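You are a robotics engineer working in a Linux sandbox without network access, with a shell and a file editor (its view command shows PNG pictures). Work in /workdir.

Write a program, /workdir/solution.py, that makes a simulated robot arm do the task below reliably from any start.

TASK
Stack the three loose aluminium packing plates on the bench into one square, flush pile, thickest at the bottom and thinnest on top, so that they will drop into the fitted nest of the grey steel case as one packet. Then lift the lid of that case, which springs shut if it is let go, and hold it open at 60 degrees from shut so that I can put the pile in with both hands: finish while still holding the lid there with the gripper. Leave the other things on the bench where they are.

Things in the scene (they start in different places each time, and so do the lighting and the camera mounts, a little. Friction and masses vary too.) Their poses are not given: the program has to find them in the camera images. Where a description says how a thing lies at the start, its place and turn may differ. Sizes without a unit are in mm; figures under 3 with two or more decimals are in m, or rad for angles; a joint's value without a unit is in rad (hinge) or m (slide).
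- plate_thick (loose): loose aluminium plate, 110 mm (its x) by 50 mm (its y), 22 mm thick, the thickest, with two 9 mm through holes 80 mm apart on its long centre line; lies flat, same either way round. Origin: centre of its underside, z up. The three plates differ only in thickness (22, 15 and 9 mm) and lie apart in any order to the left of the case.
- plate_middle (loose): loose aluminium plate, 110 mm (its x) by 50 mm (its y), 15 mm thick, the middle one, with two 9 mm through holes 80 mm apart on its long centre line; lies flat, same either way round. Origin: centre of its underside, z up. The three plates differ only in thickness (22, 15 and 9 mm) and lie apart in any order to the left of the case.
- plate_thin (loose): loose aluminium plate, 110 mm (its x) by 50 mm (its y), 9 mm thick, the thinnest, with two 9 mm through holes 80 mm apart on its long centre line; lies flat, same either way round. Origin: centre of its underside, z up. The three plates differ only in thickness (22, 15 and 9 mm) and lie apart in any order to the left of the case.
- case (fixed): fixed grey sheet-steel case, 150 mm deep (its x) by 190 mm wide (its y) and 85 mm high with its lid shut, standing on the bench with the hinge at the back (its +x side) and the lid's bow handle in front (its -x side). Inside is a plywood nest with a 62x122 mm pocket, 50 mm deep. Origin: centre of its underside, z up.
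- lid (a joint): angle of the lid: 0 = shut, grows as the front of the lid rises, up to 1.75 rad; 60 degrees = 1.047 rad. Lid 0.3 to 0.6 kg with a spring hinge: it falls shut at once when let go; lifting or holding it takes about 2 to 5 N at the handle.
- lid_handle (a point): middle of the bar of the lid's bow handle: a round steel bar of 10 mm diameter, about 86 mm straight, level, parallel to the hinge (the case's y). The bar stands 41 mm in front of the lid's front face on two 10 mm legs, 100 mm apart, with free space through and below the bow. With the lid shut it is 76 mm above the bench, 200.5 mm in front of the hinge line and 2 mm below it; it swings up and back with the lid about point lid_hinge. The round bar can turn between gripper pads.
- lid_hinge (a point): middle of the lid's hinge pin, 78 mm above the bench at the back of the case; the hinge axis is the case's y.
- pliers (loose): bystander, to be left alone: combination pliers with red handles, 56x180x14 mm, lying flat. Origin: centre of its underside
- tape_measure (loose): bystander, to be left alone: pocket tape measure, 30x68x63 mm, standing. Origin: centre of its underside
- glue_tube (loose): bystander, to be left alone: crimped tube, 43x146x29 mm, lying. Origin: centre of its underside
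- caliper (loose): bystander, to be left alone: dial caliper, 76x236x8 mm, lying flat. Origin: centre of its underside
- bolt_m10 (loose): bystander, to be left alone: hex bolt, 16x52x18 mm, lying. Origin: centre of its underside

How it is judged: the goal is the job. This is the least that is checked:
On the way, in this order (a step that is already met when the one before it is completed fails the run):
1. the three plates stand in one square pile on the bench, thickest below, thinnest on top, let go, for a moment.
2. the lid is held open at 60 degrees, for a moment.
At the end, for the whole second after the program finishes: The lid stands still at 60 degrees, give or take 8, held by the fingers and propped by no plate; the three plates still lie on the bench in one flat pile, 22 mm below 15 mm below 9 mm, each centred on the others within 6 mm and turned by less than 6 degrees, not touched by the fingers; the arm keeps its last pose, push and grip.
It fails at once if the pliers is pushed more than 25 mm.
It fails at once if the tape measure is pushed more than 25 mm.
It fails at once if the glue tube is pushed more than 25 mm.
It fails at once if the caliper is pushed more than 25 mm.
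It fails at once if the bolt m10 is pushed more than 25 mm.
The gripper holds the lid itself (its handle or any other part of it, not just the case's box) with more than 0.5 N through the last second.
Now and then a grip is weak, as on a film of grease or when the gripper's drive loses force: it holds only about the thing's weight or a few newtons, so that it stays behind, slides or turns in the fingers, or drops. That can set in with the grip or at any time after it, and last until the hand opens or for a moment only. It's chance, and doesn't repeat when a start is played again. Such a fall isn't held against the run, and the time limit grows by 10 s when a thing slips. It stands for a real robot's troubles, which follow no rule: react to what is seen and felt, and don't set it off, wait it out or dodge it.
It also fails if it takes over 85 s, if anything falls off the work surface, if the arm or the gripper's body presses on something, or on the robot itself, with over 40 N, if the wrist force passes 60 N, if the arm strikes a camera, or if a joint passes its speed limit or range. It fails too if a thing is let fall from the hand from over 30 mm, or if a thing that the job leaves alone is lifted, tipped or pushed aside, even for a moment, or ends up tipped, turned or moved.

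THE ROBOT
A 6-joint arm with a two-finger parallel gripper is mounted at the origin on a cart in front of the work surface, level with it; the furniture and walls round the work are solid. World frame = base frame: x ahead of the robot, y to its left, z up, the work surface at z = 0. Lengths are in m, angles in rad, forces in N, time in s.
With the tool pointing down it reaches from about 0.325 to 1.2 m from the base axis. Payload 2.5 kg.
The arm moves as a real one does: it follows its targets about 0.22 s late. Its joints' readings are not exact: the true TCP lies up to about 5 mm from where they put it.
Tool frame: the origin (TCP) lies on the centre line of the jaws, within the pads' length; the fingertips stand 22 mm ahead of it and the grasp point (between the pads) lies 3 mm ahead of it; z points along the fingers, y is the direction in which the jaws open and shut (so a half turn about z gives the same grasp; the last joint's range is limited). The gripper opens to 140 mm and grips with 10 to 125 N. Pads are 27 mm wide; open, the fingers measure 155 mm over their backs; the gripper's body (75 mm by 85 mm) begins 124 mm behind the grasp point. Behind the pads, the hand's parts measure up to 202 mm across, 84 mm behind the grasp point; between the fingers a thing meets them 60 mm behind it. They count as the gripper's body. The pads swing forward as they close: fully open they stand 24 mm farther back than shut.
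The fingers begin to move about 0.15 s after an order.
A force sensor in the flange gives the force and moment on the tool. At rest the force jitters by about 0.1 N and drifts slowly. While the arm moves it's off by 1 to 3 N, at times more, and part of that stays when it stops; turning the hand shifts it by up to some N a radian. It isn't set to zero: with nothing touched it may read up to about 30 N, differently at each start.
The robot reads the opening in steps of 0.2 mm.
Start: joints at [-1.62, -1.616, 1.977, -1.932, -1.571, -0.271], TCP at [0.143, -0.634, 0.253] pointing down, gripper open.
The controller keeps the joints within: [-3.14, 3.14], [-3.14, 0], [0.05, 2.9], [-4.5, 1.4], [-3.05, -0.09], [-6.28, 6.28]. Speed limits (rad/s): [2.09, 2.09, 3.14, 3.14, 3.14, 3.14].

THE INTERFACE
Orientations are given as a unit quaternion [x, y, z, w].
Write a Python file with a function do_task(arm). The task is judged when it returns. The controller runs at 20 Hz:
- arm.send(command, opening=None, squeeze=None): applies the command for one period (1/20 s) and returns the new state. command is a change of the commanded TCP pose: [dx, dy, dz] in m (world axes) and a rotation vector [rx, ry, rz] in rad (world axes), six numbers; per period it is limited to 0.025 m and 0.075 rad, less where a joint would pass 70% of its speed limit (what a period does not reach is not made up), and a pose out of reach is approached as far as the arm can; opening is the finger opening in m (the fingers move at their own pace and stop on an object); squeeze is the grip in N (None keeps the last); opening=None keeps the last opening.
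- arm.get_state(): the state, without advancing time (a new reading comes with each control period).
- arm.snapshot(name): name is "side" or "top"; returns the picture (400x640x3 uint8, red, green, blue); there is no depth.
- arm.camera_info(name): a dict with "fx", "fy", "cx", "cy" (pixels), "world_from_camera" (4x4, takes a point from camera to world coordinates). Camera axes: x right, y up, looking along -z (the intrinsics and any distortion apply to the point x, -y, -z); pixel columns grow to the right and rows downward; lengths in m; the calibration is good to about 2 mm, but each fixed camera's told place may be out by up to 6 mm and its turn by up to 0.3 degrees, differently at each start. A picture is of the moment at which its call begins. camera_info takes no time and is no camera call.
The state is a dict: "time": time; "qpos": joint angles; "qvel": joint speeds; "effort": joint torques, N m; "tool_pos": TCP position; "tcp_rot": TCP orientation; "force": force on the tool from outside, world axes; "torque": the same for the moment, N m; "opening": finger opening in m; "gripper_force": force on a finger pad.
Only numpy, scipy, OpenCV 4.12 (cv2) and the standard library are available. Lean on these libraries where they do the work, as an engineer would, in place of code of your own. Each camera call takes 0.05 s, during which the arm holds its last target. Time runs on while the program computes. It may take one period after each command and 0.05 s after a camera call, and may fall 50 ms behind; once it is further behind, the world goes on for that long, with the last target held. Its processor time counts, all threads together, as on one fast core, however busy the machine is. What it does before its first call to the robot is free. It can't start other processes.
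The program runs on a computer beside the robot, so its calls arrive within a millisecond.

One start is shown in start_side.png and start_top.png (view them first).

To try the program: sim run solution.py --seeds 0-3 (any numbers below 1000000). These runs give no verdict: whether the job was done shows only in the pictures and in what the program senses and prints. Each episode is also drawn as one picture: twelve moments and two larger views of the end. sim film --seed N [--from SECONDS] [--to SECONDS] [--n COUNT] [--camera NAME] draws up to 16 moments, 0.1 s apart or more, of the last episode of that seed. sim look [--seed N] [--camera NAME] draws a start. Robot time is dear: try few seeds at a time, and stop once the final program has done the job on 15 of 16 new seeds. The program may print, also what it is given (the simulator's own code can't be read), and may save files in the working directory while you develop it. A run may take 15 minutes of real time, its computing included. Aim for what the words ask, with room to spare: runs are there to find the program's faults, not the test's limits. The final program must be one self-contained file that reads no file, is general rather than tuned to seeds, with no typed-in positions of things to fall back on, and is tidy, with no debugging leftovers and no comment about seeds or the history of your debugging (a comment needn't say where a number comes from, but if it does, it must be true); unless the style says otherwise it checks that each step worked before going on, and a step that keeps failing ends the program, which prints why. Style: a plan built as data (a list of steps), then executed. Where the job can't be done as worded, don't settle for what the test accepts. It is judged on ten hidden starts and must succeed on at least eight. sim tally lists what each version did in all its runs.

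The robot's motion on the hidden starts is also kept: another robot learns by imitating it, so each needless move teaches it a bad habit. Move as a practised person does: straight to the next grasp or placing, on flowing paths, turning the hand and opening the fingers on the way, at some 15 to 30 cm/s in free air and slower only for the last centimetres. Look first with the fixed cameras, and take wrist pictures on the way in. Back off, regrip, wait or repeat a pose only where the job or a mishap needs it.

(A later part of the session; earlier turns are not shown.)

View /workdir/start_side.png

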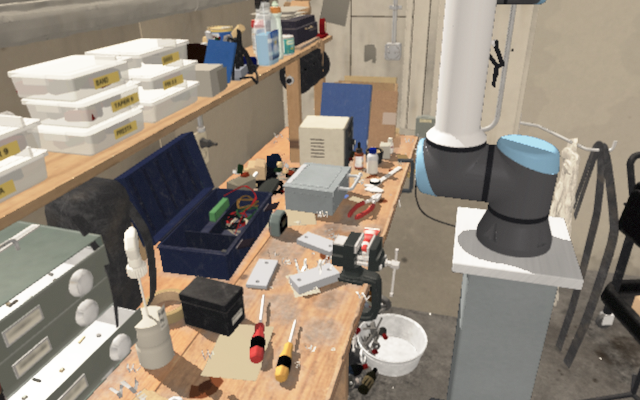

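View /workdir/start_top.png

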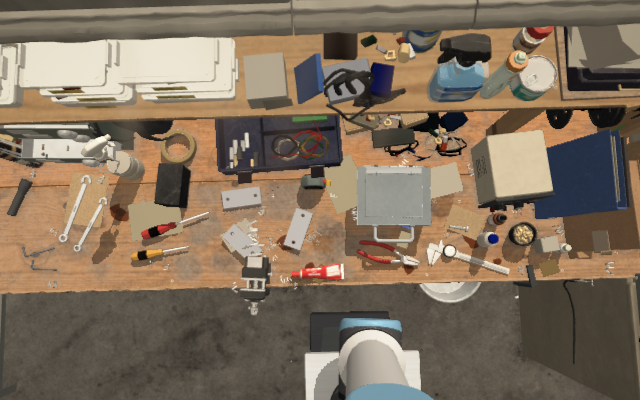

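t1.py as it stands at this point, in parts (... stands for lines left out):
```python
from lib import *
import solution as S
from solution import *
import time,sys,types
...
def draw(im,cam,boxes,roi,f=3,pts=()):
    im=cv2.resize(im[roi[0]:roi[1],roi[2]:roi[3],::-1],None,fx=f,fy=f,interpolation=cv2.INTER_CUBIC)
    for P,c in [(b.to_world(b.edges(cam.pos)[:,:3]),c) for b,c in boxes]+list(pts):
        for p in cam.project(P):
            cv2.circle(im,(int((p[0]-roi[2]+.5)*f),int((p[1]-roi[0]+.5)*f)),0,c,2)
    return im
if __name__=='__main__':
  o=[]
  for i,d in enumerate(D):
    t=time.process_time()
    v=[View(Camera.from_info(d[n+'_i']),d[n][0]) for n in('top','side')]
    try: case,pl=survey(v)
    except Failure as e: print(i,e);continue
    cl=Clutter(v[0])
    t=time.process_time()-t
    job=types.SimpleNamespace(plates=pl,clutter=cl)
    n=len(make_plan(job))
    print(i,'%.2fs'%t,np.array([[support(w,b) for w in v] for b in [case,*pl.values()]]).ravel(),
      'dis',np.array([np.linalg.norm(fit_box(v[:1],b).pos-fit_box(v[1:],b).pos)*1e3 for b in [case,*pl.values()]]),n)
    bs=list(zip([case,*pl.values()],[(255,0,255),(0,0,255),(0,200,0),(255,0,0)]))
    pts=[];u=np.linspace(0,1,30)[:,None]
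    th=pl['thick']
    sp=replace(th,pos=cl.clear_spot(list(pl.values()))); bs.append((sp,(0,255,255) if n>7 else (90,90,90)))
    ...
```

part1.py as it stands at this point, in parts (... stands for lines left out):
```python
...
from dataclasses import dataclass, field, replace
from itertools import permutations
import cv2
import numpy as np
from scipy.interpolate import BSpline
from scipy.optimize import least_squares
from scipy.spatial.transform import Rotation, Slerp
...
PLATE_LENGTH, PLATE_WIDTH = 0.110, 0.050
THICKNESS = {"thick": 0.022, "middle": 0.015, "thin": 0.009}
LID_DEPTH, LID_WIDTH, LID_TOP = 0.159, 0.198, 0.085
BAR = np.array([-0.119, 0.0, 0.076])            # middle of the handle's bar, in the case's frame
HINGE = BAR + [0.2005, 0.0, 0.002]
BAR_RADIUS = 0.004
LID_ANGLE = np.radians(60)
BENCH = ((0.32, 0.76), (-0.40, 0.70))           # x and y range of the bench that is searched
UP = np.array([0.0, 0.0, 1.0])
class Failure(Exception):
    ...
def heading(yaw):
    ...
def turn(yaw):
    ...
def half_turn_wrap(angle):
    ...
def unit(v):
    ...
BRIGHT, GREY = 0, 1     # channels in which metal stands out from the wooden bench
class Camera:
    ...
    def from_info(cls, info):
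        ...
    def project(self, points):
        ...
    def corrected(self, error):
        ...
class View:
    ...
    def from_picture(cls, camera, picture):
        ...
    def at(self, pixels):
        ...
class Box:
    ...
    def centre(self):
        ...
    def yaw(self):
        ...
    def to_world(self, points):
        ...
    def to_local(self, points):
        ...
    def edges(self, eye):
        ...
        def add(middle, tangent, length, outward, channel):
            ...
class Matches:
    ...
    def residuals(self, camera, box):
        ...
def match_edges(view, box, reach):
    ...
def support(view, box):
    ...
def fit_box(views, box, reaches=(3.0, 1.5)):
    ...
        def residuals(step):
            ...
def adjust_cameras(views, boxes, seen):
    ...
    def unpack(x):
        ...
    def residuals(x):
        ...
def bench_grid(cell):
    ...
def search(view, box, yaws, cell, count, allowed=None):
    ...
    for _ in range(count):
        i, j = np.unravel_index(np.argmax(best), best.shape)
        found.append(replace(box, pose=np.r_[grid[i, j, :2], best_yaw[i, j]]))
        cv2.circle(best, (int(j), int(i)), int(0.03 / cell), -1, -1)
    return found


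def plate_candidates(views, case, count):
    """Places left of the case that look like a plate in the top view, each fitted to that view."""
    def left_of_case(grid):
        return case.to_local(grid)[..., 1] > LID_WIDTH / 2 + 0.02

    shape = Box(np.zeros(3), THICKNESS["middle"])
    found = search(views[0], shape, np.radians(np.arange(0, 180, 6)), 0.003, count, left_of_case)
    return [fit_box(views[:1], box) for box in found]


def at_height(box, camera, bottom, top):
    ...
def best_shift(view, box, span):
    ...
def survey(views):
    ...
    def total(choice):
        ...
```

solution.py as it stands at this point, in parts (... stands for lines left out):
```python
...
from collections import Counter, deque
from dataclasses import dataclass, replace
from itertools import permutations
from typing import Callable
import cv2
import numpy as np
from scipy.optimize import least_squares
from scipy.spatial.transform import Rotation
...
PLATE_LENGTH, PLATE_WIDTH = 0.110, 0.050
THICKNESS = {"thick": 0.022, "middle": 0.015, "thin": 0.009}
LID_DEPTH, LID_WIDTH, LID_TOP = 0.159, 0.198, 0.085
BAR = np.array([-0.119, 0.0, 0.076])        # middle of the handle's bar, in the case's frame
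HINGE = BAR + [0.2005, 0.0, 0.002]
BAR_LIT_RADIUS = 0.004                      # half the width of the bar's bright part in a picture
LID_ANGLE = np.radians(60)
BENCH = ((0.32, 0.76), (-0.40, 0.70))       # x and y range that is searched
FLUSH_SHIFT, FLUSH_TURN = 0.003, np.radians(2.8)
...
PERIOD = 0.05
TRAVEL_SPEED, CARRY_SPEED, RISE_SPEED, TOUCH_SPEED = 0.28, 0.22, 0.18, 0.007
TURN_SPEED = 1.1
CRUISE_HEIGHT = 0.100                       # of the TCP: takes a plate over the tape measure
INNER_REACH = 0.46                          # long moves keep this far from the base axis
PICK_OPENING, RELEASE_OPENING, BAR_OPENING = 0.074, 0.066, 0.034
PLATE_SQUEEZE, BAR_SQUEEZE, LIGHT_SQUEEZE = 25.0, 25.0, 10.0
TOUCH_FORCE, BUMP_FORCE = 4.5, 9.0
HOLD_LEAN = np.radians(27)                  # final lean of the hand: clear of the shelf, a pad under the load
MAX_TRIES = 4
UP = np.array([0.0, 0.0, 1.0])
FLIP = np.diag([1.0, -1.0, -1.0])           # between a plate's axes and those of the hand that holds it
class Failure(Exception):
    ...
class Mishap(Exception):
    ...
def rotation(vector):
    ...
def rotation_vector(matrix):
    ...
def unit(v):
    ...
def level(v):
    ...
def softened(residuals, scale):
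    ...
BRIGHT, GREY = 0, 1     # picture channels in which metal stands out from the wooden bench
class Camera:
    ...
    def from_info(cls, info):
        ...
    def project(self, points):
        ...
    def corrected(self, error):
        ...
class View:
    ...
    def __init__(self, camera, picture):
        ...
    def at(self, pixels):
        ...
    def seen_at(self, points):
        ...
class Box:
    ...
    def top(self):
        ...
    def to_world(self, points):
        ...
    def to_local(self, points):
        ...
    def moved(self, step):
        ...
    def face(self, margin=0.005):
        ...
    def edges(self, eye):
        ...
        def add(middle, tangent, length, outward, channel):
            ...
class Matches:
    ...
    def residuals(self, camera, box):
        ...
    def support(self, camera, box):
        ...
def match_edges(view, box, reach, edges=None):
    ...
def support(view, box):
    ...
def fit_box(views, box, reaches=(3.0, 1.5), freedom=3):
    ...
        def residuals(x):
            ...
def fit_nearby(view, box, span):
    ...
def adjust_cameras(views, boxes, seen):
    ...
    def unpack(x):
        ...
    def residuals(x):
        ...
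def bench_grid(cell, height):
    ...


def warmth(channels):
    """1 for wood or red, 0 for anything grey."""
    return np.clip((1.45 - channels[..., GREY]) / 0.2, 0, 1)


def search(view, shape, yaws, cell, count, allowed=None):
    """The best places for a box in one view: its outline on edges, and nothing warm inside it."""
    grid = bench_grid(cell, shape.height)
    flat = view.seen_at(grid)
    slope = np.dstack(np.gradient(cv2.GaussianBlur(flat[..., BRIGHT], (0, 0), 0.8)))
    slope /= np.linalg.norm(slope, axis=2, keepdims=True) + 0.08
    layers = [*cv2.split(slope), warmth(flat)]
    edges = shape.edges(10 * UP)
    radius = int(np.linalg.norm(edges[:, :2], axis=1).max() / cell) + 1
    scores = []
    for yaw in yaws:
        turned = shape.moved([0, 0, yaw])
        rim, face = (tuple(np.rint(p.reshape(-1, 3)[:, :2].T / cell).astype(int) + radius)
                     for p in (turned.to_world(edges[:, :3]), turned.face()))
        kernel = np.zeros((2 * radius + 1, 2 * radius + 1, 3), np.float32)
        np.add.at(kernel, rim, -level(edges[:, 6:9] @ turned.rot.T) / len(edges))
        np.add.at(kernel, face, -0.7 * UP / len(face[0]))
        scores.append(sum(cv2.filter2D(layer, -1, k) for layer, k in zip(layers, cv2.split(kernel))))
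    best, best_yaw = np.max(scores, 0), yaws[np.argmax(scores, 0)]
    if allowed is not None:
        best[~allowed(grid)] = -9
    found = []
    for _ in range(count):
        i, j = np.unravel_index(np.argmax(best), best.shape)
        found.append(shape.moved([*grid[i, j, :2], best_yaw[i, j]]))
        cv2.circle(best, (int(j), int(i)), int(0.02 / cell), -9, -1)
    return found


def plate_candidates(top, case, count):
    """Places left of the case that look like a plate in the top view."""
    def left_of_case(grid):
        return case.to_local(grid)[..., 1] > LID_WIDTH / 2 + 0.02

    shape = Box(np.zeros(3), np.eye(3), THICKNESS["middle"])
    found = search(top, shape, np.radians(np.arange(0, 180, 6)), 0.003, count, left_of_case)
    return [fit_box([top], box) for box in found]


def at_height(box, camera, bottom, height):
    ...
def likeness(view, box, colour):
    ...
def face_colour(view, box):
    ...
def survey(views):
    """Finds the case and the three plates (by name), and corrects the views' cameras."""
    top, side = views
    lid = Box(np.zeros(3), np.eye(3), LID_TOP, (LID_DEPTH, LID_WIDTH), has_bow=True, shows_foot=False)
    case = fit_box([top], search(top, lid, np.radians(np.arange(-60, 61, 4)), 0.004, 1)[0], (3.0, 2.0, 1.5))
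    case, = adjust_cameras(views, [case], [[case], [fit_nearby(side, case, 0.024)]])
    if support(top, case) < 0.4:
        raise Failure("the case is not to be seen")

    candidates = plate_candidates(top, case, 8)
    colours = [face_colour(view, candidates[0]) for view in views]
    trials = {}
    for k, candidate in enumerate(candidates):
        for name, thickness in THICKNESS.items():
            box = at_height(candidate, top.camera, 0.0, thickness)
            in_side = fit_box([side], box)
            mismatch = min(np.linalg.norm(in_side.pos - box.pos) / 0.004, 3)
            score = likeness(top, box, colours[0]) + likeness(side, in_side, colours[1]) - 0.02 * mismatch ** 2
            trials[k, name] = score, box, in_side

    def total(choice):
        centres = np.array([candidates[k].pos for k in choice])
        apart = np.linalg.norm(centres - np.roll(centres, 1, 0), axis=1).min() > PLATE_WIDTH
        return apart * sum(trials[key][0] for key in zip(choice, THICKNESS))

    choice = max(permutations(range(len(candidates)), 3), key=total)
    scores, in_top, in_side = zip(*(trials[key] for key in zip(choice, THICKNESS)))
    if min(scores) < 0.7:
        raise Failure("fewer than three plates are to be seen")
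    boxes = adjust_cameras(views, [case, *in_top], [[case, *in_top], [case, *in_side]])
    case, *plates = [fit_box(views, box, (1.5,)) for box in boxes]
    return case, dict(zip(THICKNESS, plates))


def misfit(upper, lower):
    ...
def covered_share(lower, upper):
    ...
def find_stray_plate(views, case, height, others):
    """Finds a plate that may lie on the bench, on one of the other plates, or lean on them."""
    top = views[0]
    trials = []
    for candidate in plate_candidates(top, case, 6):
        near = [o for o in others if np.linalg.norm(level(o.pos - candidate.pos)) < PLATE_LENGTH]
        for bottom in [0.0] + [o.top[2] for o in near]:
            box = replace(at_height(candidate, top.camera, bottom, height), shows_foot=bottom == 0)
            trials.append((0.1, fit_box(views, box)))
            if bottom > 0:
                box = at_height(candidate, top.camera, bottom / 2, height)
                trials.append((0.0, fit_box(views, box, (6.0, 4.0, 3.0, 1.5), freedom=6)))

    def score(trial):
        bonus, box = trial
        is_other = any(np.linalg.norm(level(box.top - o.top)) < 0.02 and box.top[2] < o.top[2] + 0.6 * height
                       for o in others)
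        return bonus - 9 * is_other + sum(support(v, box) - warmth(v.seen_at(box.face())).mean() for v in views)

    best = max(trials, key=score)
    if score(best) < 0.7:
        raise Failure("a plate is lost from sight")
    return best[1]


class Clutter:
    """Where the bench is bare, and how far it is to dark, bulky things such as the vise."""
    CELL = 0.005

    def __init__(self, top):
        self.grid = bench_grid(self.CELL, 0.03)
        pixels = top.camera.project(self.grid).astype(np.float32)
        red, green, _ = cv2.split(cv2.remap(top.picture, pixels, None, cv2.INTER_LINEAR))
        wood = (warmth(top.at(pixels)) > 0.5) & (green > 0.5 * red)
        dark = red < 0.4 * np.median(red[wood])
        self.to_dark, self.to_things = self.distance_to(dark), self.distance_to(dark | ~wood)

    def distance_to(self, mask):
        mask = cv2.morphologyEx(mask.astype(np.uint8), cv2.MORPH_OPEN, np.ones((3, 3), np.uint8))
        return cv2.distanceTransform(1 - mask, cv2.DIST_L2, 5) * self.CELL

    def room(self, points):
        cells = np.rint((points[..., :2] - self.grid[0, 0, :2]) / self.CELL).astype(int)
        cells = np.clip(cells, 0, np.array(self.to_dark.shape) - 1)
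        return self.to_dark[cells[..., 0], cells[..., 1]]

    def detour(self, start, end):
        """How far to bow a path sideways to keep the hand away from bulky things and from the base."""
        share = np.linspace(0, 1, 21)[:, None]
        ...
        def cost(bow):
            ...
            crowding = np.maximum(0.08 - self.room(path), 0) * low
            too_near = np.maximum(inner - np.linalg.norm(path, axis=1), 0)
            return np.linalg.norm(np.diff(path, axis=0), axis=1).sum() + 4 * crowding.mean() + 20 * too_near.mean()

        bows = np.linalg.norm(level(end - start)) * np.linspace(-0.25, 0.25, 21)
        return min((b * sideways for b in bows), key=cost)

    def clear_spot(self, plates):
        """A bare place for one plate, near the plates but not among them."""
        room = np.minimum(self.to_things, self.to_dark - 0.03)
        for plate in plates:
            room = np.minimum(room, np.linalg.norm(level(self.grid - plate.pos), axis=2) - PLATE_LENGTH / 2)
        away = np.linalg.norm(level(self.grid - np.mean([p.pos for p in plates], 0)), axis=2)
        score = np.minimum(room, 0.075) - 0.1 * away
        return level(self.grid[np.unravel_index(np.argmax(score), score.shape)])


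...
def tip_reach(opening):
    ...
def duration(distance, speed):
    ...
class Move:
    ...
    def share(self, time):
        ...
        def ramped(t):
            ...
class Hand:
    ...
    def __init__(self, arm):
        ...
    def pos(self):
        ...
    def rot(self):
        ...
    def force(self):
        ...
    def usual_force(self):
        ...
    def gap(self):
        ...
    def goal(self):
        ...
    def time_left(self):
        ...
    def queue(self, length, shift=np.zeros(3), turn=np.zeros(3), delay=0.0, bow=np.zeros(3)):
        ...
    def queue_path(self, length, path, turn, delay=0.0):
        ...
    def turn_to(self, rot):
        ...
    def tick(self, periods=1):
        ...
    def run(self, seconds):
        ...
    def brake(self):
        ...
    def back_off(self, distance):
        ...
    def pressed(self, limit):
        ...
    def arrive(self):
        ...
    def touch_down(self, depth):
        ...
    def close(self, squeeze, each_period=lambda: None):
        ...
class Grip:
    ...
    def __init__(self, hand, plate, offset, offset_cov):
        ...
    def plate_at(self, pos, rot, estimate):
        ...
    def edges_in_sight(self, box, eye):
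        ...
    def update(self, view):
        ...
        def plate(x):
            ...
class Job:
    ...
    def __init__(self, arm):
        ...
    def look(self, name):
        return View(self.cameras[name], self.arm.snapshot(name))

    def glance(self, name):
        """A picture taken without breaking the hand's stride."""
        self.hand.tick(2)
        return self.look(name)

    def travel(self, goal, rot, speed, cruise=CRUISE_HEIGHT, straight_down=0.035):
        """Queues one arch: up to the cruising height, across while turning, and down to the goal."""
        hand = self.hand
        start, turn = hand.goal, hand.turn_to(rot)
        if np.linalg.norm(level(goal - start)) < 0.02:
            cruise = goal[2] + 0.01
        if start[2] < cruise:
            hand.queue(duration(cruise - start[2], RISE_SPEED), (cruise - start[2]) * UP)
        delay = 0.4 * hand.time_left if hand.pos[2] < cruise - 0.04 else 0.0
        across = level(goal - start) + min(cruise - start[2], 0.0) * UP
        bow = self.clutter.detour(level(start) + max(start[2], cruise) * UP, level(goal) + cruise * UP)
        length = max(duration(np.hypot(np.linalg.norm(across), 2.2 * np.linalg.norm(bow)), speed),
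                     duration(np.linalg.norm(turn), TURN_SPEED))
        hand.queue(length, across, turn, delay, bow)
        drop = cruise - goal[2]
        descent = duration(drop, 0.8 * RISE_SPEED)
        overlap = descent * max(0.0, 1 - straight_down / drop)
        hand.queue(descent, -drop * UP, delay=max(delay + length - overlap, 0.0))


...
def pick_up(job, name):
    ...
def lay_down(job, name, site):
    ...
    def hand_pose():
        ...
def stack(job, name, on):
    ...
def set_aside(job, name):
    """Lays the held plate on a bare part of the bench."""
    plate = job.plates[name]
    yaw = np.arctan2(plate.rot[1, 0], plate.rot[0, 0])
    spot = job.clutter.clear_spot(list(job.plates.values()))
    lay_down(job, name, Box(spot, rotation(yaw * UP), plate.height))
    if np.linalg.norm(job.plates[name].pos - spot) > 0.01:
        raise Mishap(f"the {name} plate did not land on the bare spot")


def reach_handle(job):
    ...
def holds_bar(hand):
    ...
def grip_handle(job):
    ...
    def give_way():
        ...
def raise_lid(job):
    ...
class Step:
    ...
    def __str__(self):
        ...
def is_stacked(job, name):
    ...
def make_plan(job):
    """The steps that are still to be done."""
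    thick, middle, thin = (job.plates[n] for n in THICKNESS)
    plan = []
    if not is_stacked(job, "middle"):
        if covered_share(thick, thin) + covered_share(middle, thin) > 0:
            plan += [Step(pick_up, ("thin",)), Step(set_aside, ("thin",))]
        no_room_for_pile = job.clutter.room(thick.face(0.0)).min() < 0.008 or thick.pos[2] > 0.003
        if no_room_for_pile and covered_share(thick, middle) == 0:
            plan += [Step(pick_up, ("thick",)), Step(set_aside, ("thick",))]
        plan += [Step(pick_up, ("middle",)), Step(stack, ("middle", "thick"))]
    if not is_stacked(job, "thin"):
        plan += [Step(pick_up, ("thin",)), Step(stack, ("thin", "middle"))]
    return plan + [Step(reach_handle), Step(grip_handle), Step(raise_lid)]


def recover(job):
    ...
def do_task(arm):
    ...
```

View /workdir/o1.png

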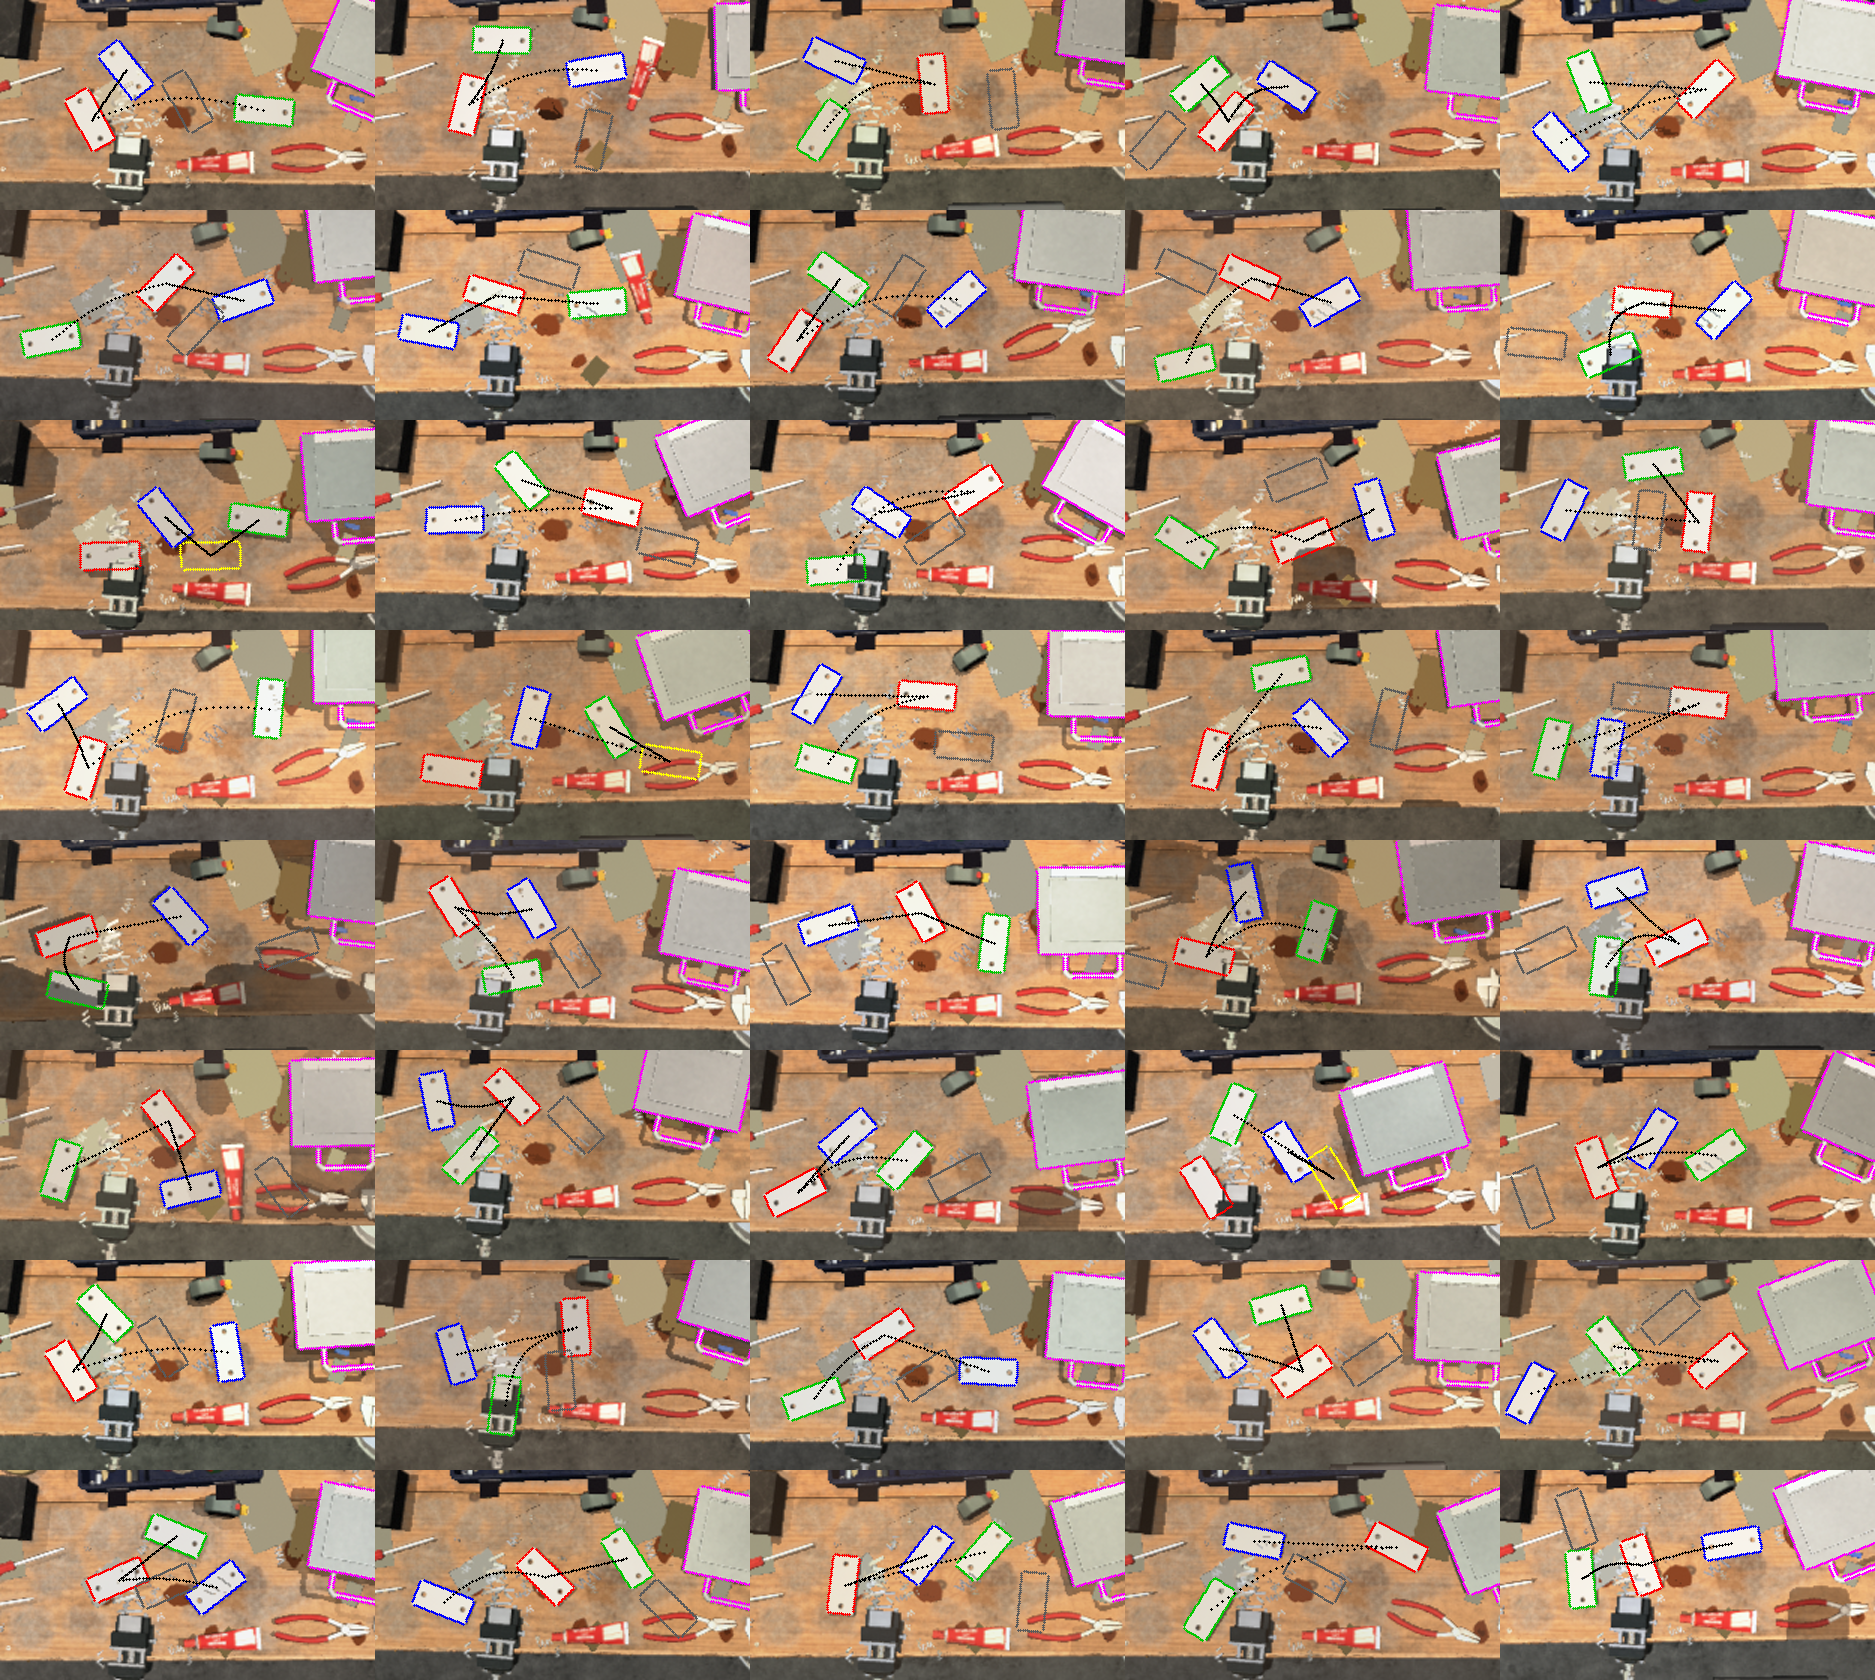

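```bash
cd /workdir; python3 - <<'E'
s=open('solution.py').read()
a=s.index('class Clutter');b=s.index('    def room(')
s=s[:a]+'''class Clutter:
    """How far each place on the bench is from dark, bulky things such as the vise, and from red tools."""
    CELL = 0.005

    def __init__(self, top):
        self.grid = bench_grid(self.CELL, 0.03)
        pixels = top.camera.project(self.grid).astype(np.float32)
        red, green, _ = cv2.split(cv2.remap(top.picture, pixels, None, cv2.INTER_LINEAR))
        wood = (warmth(top.at(pixels)) > 0.5) & (green > 0.5 * red)
        self.to_dark = self.distance_to(red < 0.4 * np.median(red[wood]), 3)
        self.to_red = self.distance_to(green < 0.4 * red, 1)
        self.bareness = cv2.blur(wood.astype(np.float32), (19, 19))

    def distance_to(self, mask, least_cells):
        mask = cv2.morphologyEx(mask.astype(np.uint8), cv2.MORPH_OPEN, np.ones((least_cells,) * 2, np.uint8))
        return cv2.distanceTransform(1 - mask, cv2.DIST_L2, 5) * self.CELL

'''+s[b:]
a=s.index('    def clear_spot');b=s.index('# ------',a)
s=s[:a]+'''    def clear_spot(self, case, plate, others):
        """A place near the plates with room for this plate and the fingers at any yaw, or None."""
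        room = np.min([self.to_dark - 0.015, self.to_red - 0.01,
                       case.to_local(self.grid)[..., 1] - LID_WIDTH / 2 - 0.04], 0)
        for other in others:
            outside = np.maximum(np.abs(other.to_local(self.grid)[..., :2]) - np.array(other.size) / 2, 0)
            room = np.minimum(room, np.linalg.norm(outside, axis=2))
        away = np.linalg.norm(level(self.grid - np.mean([p.pos for p in (plate, *others)], 0)), axis=2)
        fits = (room > 0.072) & (away < 0.3) & (self.grid[..., 0] > BENCH[0][0] + 0.1)
        score = np.where(fits, np.minimum(room, 0.09) + 0.05 * self.bareness - 0.2 * away, -9)
        return level(self.grid[np.unravel_index(np.argmax(score), score.shape)]) if fits.any() else None


'''+s[b:]
s=s.replace('''    spot = job.clutter.clear_spot(list(job.plates.values()))
''','''    spot = job.clear_spot(name)
''')
s=s.replace('''    def travel(self''','''    def clear_spot(self, name):
        others = [plate for other, plate in self.plates.items() if other != name]
        return self.clutter.clear_spot(self.case, self.plates[name], others)

    def travel(self''')
s=s.replace('''            plan += [Step(pick_up, ("thin",)), Step(set_aside, ("thin",))]
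        no_room_for_pile = job.clutter.room(thick.face(0.0)).min() < 0.008 or thick.pos[2] > 0.003
        if no_room_for_pile and covered_share(thick, middle) == 0:
''','''            if job.clear_spot("thin") is None:
                raise Failure("the thin plate is in the way and there is no bare place for it")
            plan += [Step(pick_up, ("thin",)), Step(set_aside, ("thin",))]
        no_room_for_pile = np.mean(job.clutter.room(thick.face()) < 0.012) > 0.15 or thick.pos[2] > 0.003
        if no_room_for_pile and covered_share(thick, middle) == 0 and job.clear_spot("thick") is not None:
''')
open('solution.py','w').write(s)
s=open('t1.py').read()
s=s.replace("job=types.SimpleNamespace(plates=pl,clutter=cl)","job=Job.__new__(Job);job.plates=pl;job.clutter=cl;job.case=case")
s=s.replace("pos=cl.clear_spot(list(pl.values())))","pos=(lambda x:np.zeros(3) if x is None else x)(job.clear_spot('thick')))")
s=s.replace("  o=o[-40:]","    if i==31: cv2.imwrite('s.png',np.hstack([draw(d['top'][0],v[0].camera,bs[:4],(200,300,200,320),7),draw(d['side'][0],v[1].camera,bs[:4],(210,310,280,400),7)]))\n  o=o[-40:]")
open('t1.py','w').write(s)
E
OMP_NUM_THREADS=1 OPENBLAS_NUM_THREADS=1 python3 t1.py | grep ' 9$'
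```

View /workdir/o1.png

View /workdir/s.png

```text
28 0.98s [0.76 0.62 0.7  0.84 0.92 0.8  0.96 0.67] dis [2.91 0.63 0.56 0.66] 9
```

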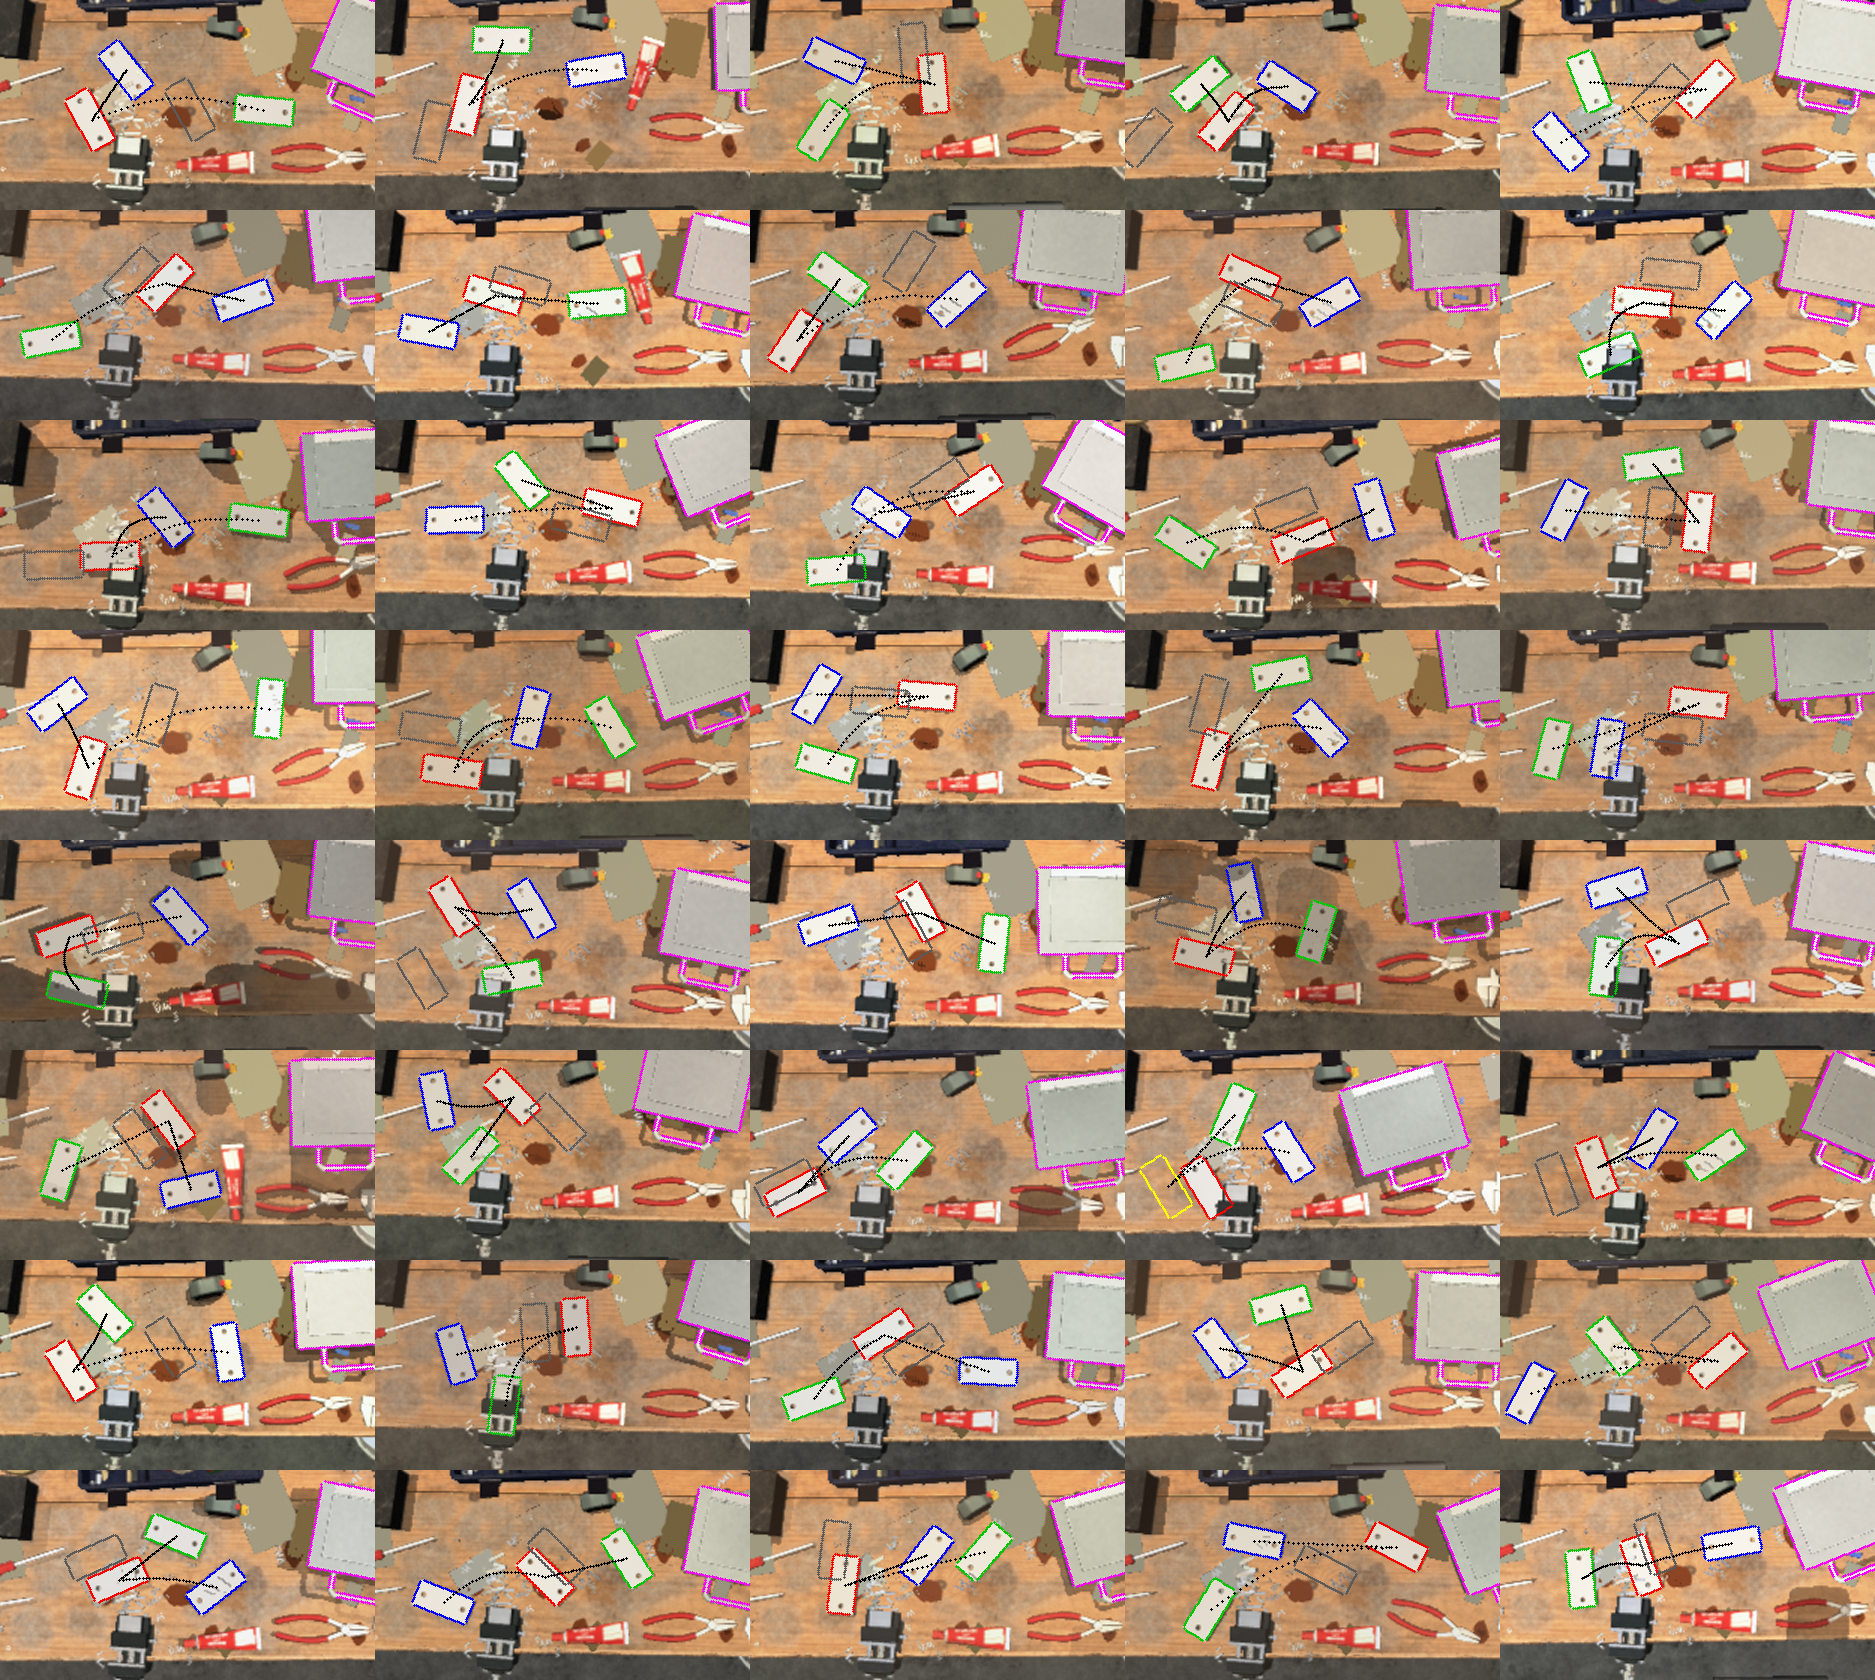

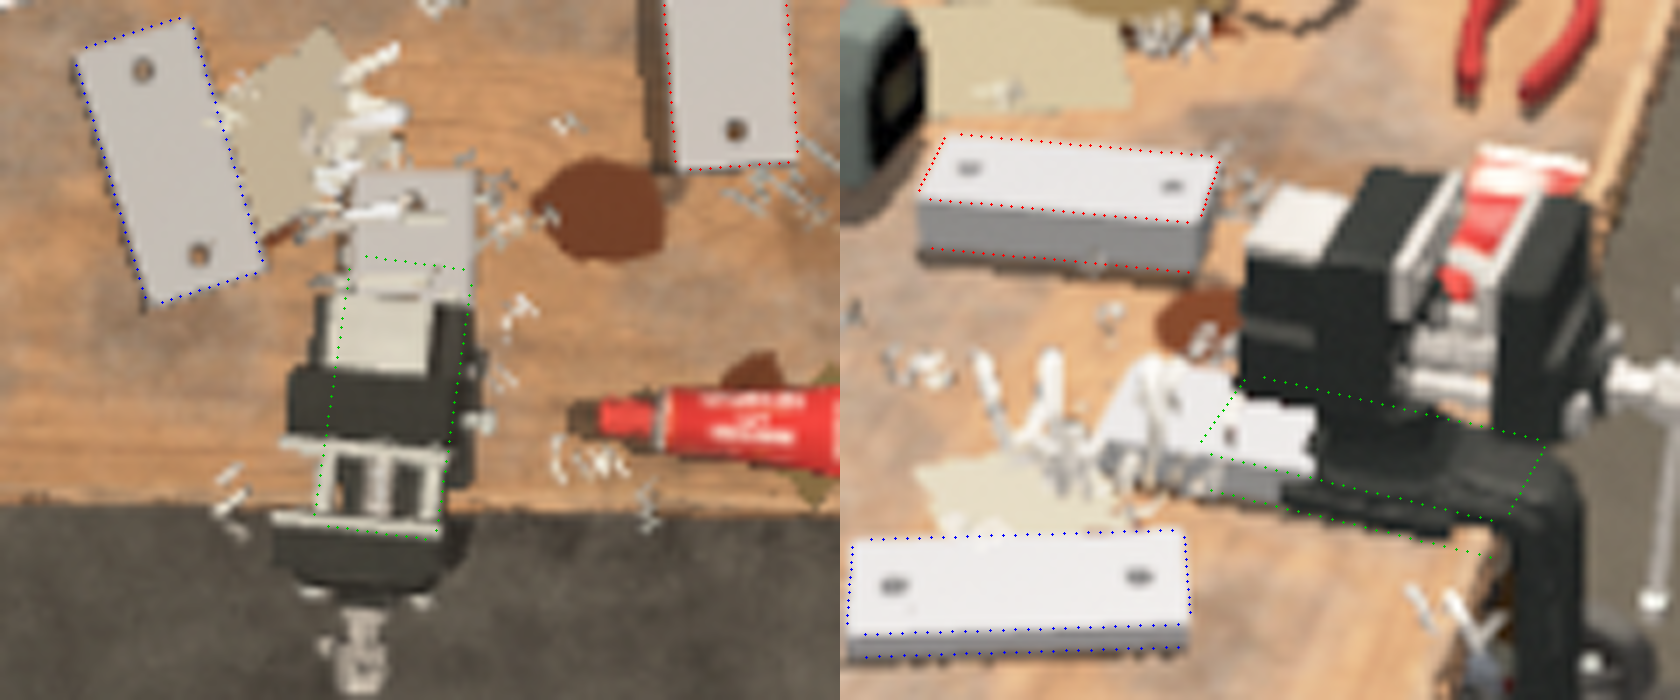

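```bash
cd /workdir; python3 - <<'E'
s=open('solution.py').read()
s=s.replace('''def search(view, shape, yaws, cell, count, allowed=None):
    """The best places for a box in one view: its outline on edges, and nothing warm inside it."""
    grid = bench_grid(cell, shape.height)
    flat = view.seen_at(grid)
    slope = np.dstack(np.gradient(cv2.GaussianBlur(flat[..., BRIGHT], (0, 0), 0.8)))
    slope /= np.linalg.norm(slope, axis=2, keepdims=True) + 0.08
    layers = [*cv2.split(slope), warmth(flat)]
''','''def metal_look(channels):
    """Over a picture of the bench: 0.5 for bright grey, 0 for dark grey, -0.7 for wood or red."""
    warm = warmth(channels)
    brighter = channels[..., BRIGHT] / np.median(channels[warm > 0.5, BRIGHT])
    return 0.5 * (1 - warm) * np.clip((brighter - 1.2) / 0.4, 0, 1) - 0.7 * warm


def search(views, shape, yaws, cell, count, allowed=None):
    """The best places for a box: its outline on edges of the first view, and metal inside it in all views."""
    grid = bench_grid(cell, shape.height)
    flats = [view.seen_at(grid) for view in views]
    slope = np.dstack(np.gradient(cv2.GaussianBlur(flats[0][..., BRIGHT], (0, 0), 0.8)))
    slope /= np.linalg.norm(slope, axis=2, keepdims=True) + 0.08
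    layers = [*cv2.split(slope), np.mean([metal_look(flat) for flat in flats], 0)]
''')
s=s.replace("-0.7 * UP / len(face[0])","UP / len(face[0])")
s=s.replace("def plate_candidates(top, case, count):","def plate_candidates(views, case, count):").replace("look like a plate in the top view.","look like a plate, each fitted to the top view.")
s=s.replace("search(top, shape,","search(views, shape,").replace("return [fit_box([top], box) for box in found]","return [fit_box(views[:1], box) for box in found]")
s=s.replace("search(top, lid,","search([top], lid,").replace("plate_candidates(top, case, 8)","plate_candidates(views, case, 8)").replace("plate_candidates(top, case, 6)","plate_candidates(views, case, 6)")
s=s.replace("cv2.circle(best, (int(j), int(i)), int(0.02 / cell), -9, -1)","""taken = np.abs(found[-1].to_local(grid)[..., :2]) < (0.045 if best[i, j] > 0.8 else 0.018)
        best[taken.all(-1)] = -9""")
open('solution.py','w').write(s)
E
sed 's/^    if min(scores) < 0.7/    print(choice,np.round(scores,2),np.round(np.diff(sorted(map(total,permutations(range(8),3)))[-2:]),2),round(max(t[0] for (k,n),t in trials.items() if min(np.linalg.norm(t[1].pos-b.pos) for b in in_top)>.05),2),end=" ")\n&/' solution.py > sol_dbg.py; sed 's/solution/sol_dbg/' t1.py > t1d.py;  OMP_NUM_THREADS=1 OPENBLAS_NUM_THREADS=1 python3 t1d.py
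```

View /workdir/s.png

```text
(1, 0, 2) [2.68 2.82 2.5 ] [0.48] 1.0 0 1.06s [0.81 0.74 0.93 0.84 0.94 0.93 0.83 0.79] dis [1.68 0.8  1.06 0.65] 7
(2, 0, 1) [2.69 2.79 2.75] [0.61] 0.64 1 0.89s [0.76 0.75 0.93 0.8  0.97 0.91 0.97 0.92] dis [0.26 0.75 0.19 0.3 ] 7
(1, 0, 2) [2.64 2.78 2.69] [0.56] 1.26 2 0.84s [0.75 0.8  0.96 0.83 0.93 0.91 0.88 0.87] dis [1.35 0.15 0.16 0.49] 7
(2, 0, 1) [2.46 2.73 2.6 ] [0.46] 0.77 3 1.28s [0.76 0.65 0.85 0.72 0.92 0.87 0.97 0.81] dis [1.65 0.19 0.59 0.5 ] 7
(1, 2, 0) [2.65 2.67 2.67] [0.44] 1.23 4 1.24s [0.76 0.76 0.98 0.83 0.89 0.87 0.93 0.8 ] dis [2.08 0.29 0.67 0.87] 7
(1, 0, 2) [2.62 2.83 2.49] [0.37] 1.07 5 1.21s [0.78 0.79 0.95 0.88 0.97 0.91 0.93 0.82] dis [0.71 0.74 0.63 0.71] 7
(2, 0, 1) [2.48 2.7  2.46] [0.5] 0.82 6 1.24s [0.79 0.75 0.93 0.71 0.96 0.83 0.95 0.76] dis [1.84 0.29 1.07 0.5 ] 7
(1, 2, 0) [2.57 2.37 2.56] [0.51] 0.83 7 1.28s [0.76 0.77 0.97 0.78 0.86 0.72 0.96 0.74] dis [1.4  0.3  0.23 0.51] 7
(2, 0, 1) [2.73 2.85 2.47] [0.49] 0.54 8 1.12s [0.69 0.82 0.95 0.89 0.96 0.94 0.95 0.86] dis [1.93 0.22 0.8  0.09] 7
(1, 2, 0) [2.59 2.01 2.63] [0.44] 0.97 9 1.33s [0.71 0.74 0.92 0.79 0.68 0.69 0.95 0.82] dis [1.52 0.24 0.36 0.76] 7
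(2, 0, 1) [2.03 2.75 2.71] [0.47] 0.81 10 1.36s [0.68 0.66 0.68 0.49 0.97 0.82 0.94 0.82] dis [0.18 0.49 0.97 0.76] 7
(1, 0, 2) [2.69 2.78 2.53] [0.46] 1.29 11 1.37s [0.73 0.55 0.95 0.85 0.96 0.93 0.9  0.73] dis [3.05 0.83 0.39 1.46] 7
(0, 2, 1) [2.77 2.13 2.31] [0.34] 1.07 12 1.35s [0.87 0.69 0.96 0.9  0.69 0.7  0.86 0.68] dis [1.83 0.38 0.85 0.5 ] 7
(2, 1, 0) [2.31 2.57 2.78] [0.48] 1.06 13 1.35s [0.67 0.64 0.85 0.64 0.89 0.87 0.96 0.92] dis [2.23 0.65 0.86 0.37] 7
(2, 0, 1) [2.47 2.82 2.71] [0.52] 0.6 14 1.34s [0.76 0.77 0.97 0.7  0.96 0.93 0.96 0.9 ] dis [2.23 0.84 0.26 0.32] 7
(2, 0, 1) [2.46 2.73 2.38] [0.45] 0.64 15 1.35s [0.78 0.78 0.96 0.8  0.94 0.88 0.89 0.91] dis [2.04 0.88 0.17 0.51] 7
(1, 0, 2) [2.69 2.74 2.58] [0.48] 1.22 16 1.34s [0.8  0.7  0.93 0.88 0.94 0.9  0.92 0.74] dis [1.77 0.55 0.08 0.52] 7
(1, 0, 2) [2.79 2.79 2.71] [0.58] 0.74 17 1.35s [0.79 0.75 0.96 0.89 0.96 0.88 0.93 0.87] dis [1.52 0.55 0.21 0.33] 7
(2, 0, 1) [2.67 2.84 2.48] [0.56] 0.88 18 1.26s [0.7  0.79 0.95 0.81 0.96 0.95 0.92 0.74] dis [1.77 0.61 0.59 0.68] 7
(0, 1, 2) [2.81 2.62 2.03] [0.64] 0.46 19 0.86s [0.69 0.77 0.97 0.93 0.96 0.93 0.62 0.71] dis [1.93 0.21 0.24 0.85] 7
(1, 2, 0) [2.75 1.87 2.82] [0.39] 0.58 20 1.81s [0.65 0.77 0.94 0.86 0.78 0.66 0.96 0.94] dis [0.86 0.36 0.81 0.17] 7
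(1, 2, 0) [2.75 1.74 2.77] [0.43] 1.29 21 1.57s [0.77 0.72 0.88 0.9  0.72 0.48 0.93 0.9 ] dis [1.98 1.52 0.72 0.92] 7
(2, 0, 1) [2.82 2.76 2.76] [0.48] 0.78 22 2.01s [0.7  0.74 0.97 0.94 0.97 0.89 0.95 0.91] dis [2.55 0.39 0.23 0.57] 7
(1, 0, 2) [1.69 2.34 1.92] [0.37] 0.56 23 0.85s [0.68 0.53 0.69 0.73 0.97 0.52 0.94 0.69] dis [2.13 1.11 1.09 0.73] 7
(1, 2, 0) [2.53 1.82 2.79] [0.3] 0.67 24 1.25s [0.78 0.74 0.95 0.74 0.7  0.64 0.97 0.89] dis [1.6  0.6  0.5  0.82] 7
(0, 1, 2) [2.81 2.72 1.76] [0.22] 0.9 25 1.20s [0.73 0.75 0.96 0.91 0.93 0.87 0.97 0.33] dis [0.96 0.74 0.86 4.03] 7
(0, 2, 1) [2.79 2.36 2.66] [0.47] 1.0 26 1.29s [0.74 0.79 0.93 0.9  0.75 0.74 0.94 0.82] dis [0.77 0.68 0.67 0.67] 7
(1, 0, 2) [2.75 2.42 2.64] [0.41] 0.89 27 0.83s [0.66 0.71 0.94 0.89 0.93 0.66 0.84 0.87] dis [2.76 0.48 0.57 0.45] 7
(2, 0, 1) [2.44 2.66 2.44] [0.48] 1.03 28 0.80s [0.76 0.62 0.7  0.84 0.92 0.8  0.96 0.67] dis [2.91 0.63 0.56 0.66] 9
(2, 0, 1) [2.41 2.61 2.49] [0.4] 0.92 29 0.87s [0.77 0.73 0.83 0.7  0.94 0.79 0.88 0.72] dis [0.37 0.74 0.16 0.83] 7
(2, 0, 1) [2.7  2.71 2.57] [0.55] 0.69 30 1.08s [0.77 0.76 0.92 0.83 0.91 0.86 0.98 0.86] dis [2.23 0.98 0.82 0.42] 7
(0, 6, 1) [2.74 1.27 2.63] [0.27] 0.77 31 0.90s [0.78 0.74 0.95 0.85 0.31 0.43 0.87 0.85] dis [0.92 0.24 3.81 0.81] 7
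(2, 1, 0) [2.52 2.6  2.76] [0.46] 1.0 32 0.83s [0.8  0.75 0.89 0.76 0.92 0.87 0.96 0.9 ] dis [2.85 1.05 1.66 0.38] 7
(1, 0, 2) [2.13 2.84 2.26] [0.44] 0.47 33 0.84s [0.74 0.78 0.92 0.46 0.96 0.95 0.77 0.68] dis [0.35 0.47 0.69 0.27] 7
(0, 2, 1) [2.7  2.42 2.81] [0.47] 0.44 34 0.85s [0.7  0.53 0.96 0.82 0.85 0.69 0.96 0.93] dis [1.94 0.36 0.18 0.78] 7
(2, 0, 1) [2.58 2.85 2.5 ] [0.7] 0.82 35 0.85s [0.78 0.76 0.85 0.79 0.97 0.94 0.94 0.7 ] dis [2.26 0.64 0.4  1.2 ] 7
(2, 0, 1) [2.47 2.76 2.78] [0.63] 0.48 36 0.92s [0.83 0.78 0.94 0.65 0.94 0.91 0.97 0.88] dis [0.96 0.29 0.23 0.06] 7
(2, 0, 1) [2.68 2.72 2.76] [0.59] 0.73 37 1.08s [0.75 0.59 0.96 0.84 0.94 0.88 0.96 0.88] dis [1.5  0.41 0.31 0.47] 7
(2, 0, 1) [2.57 2.64 2.67] [0.41] 1.4 38 1.32s [0.74 0.58 0.95 0.73 0.92 0.79 0.95 0.84] dis [2.87 0.43 0.62 0.56] 7
(2, 0, 1) [2.38 2.66 2.75] [0.49] 0.76 39 1.06s [0.71 0.59 0.84 0.67 0.94 0.74 0.97 0.87] dis [1.27 0.15 0.55 0.4 ] 7
```

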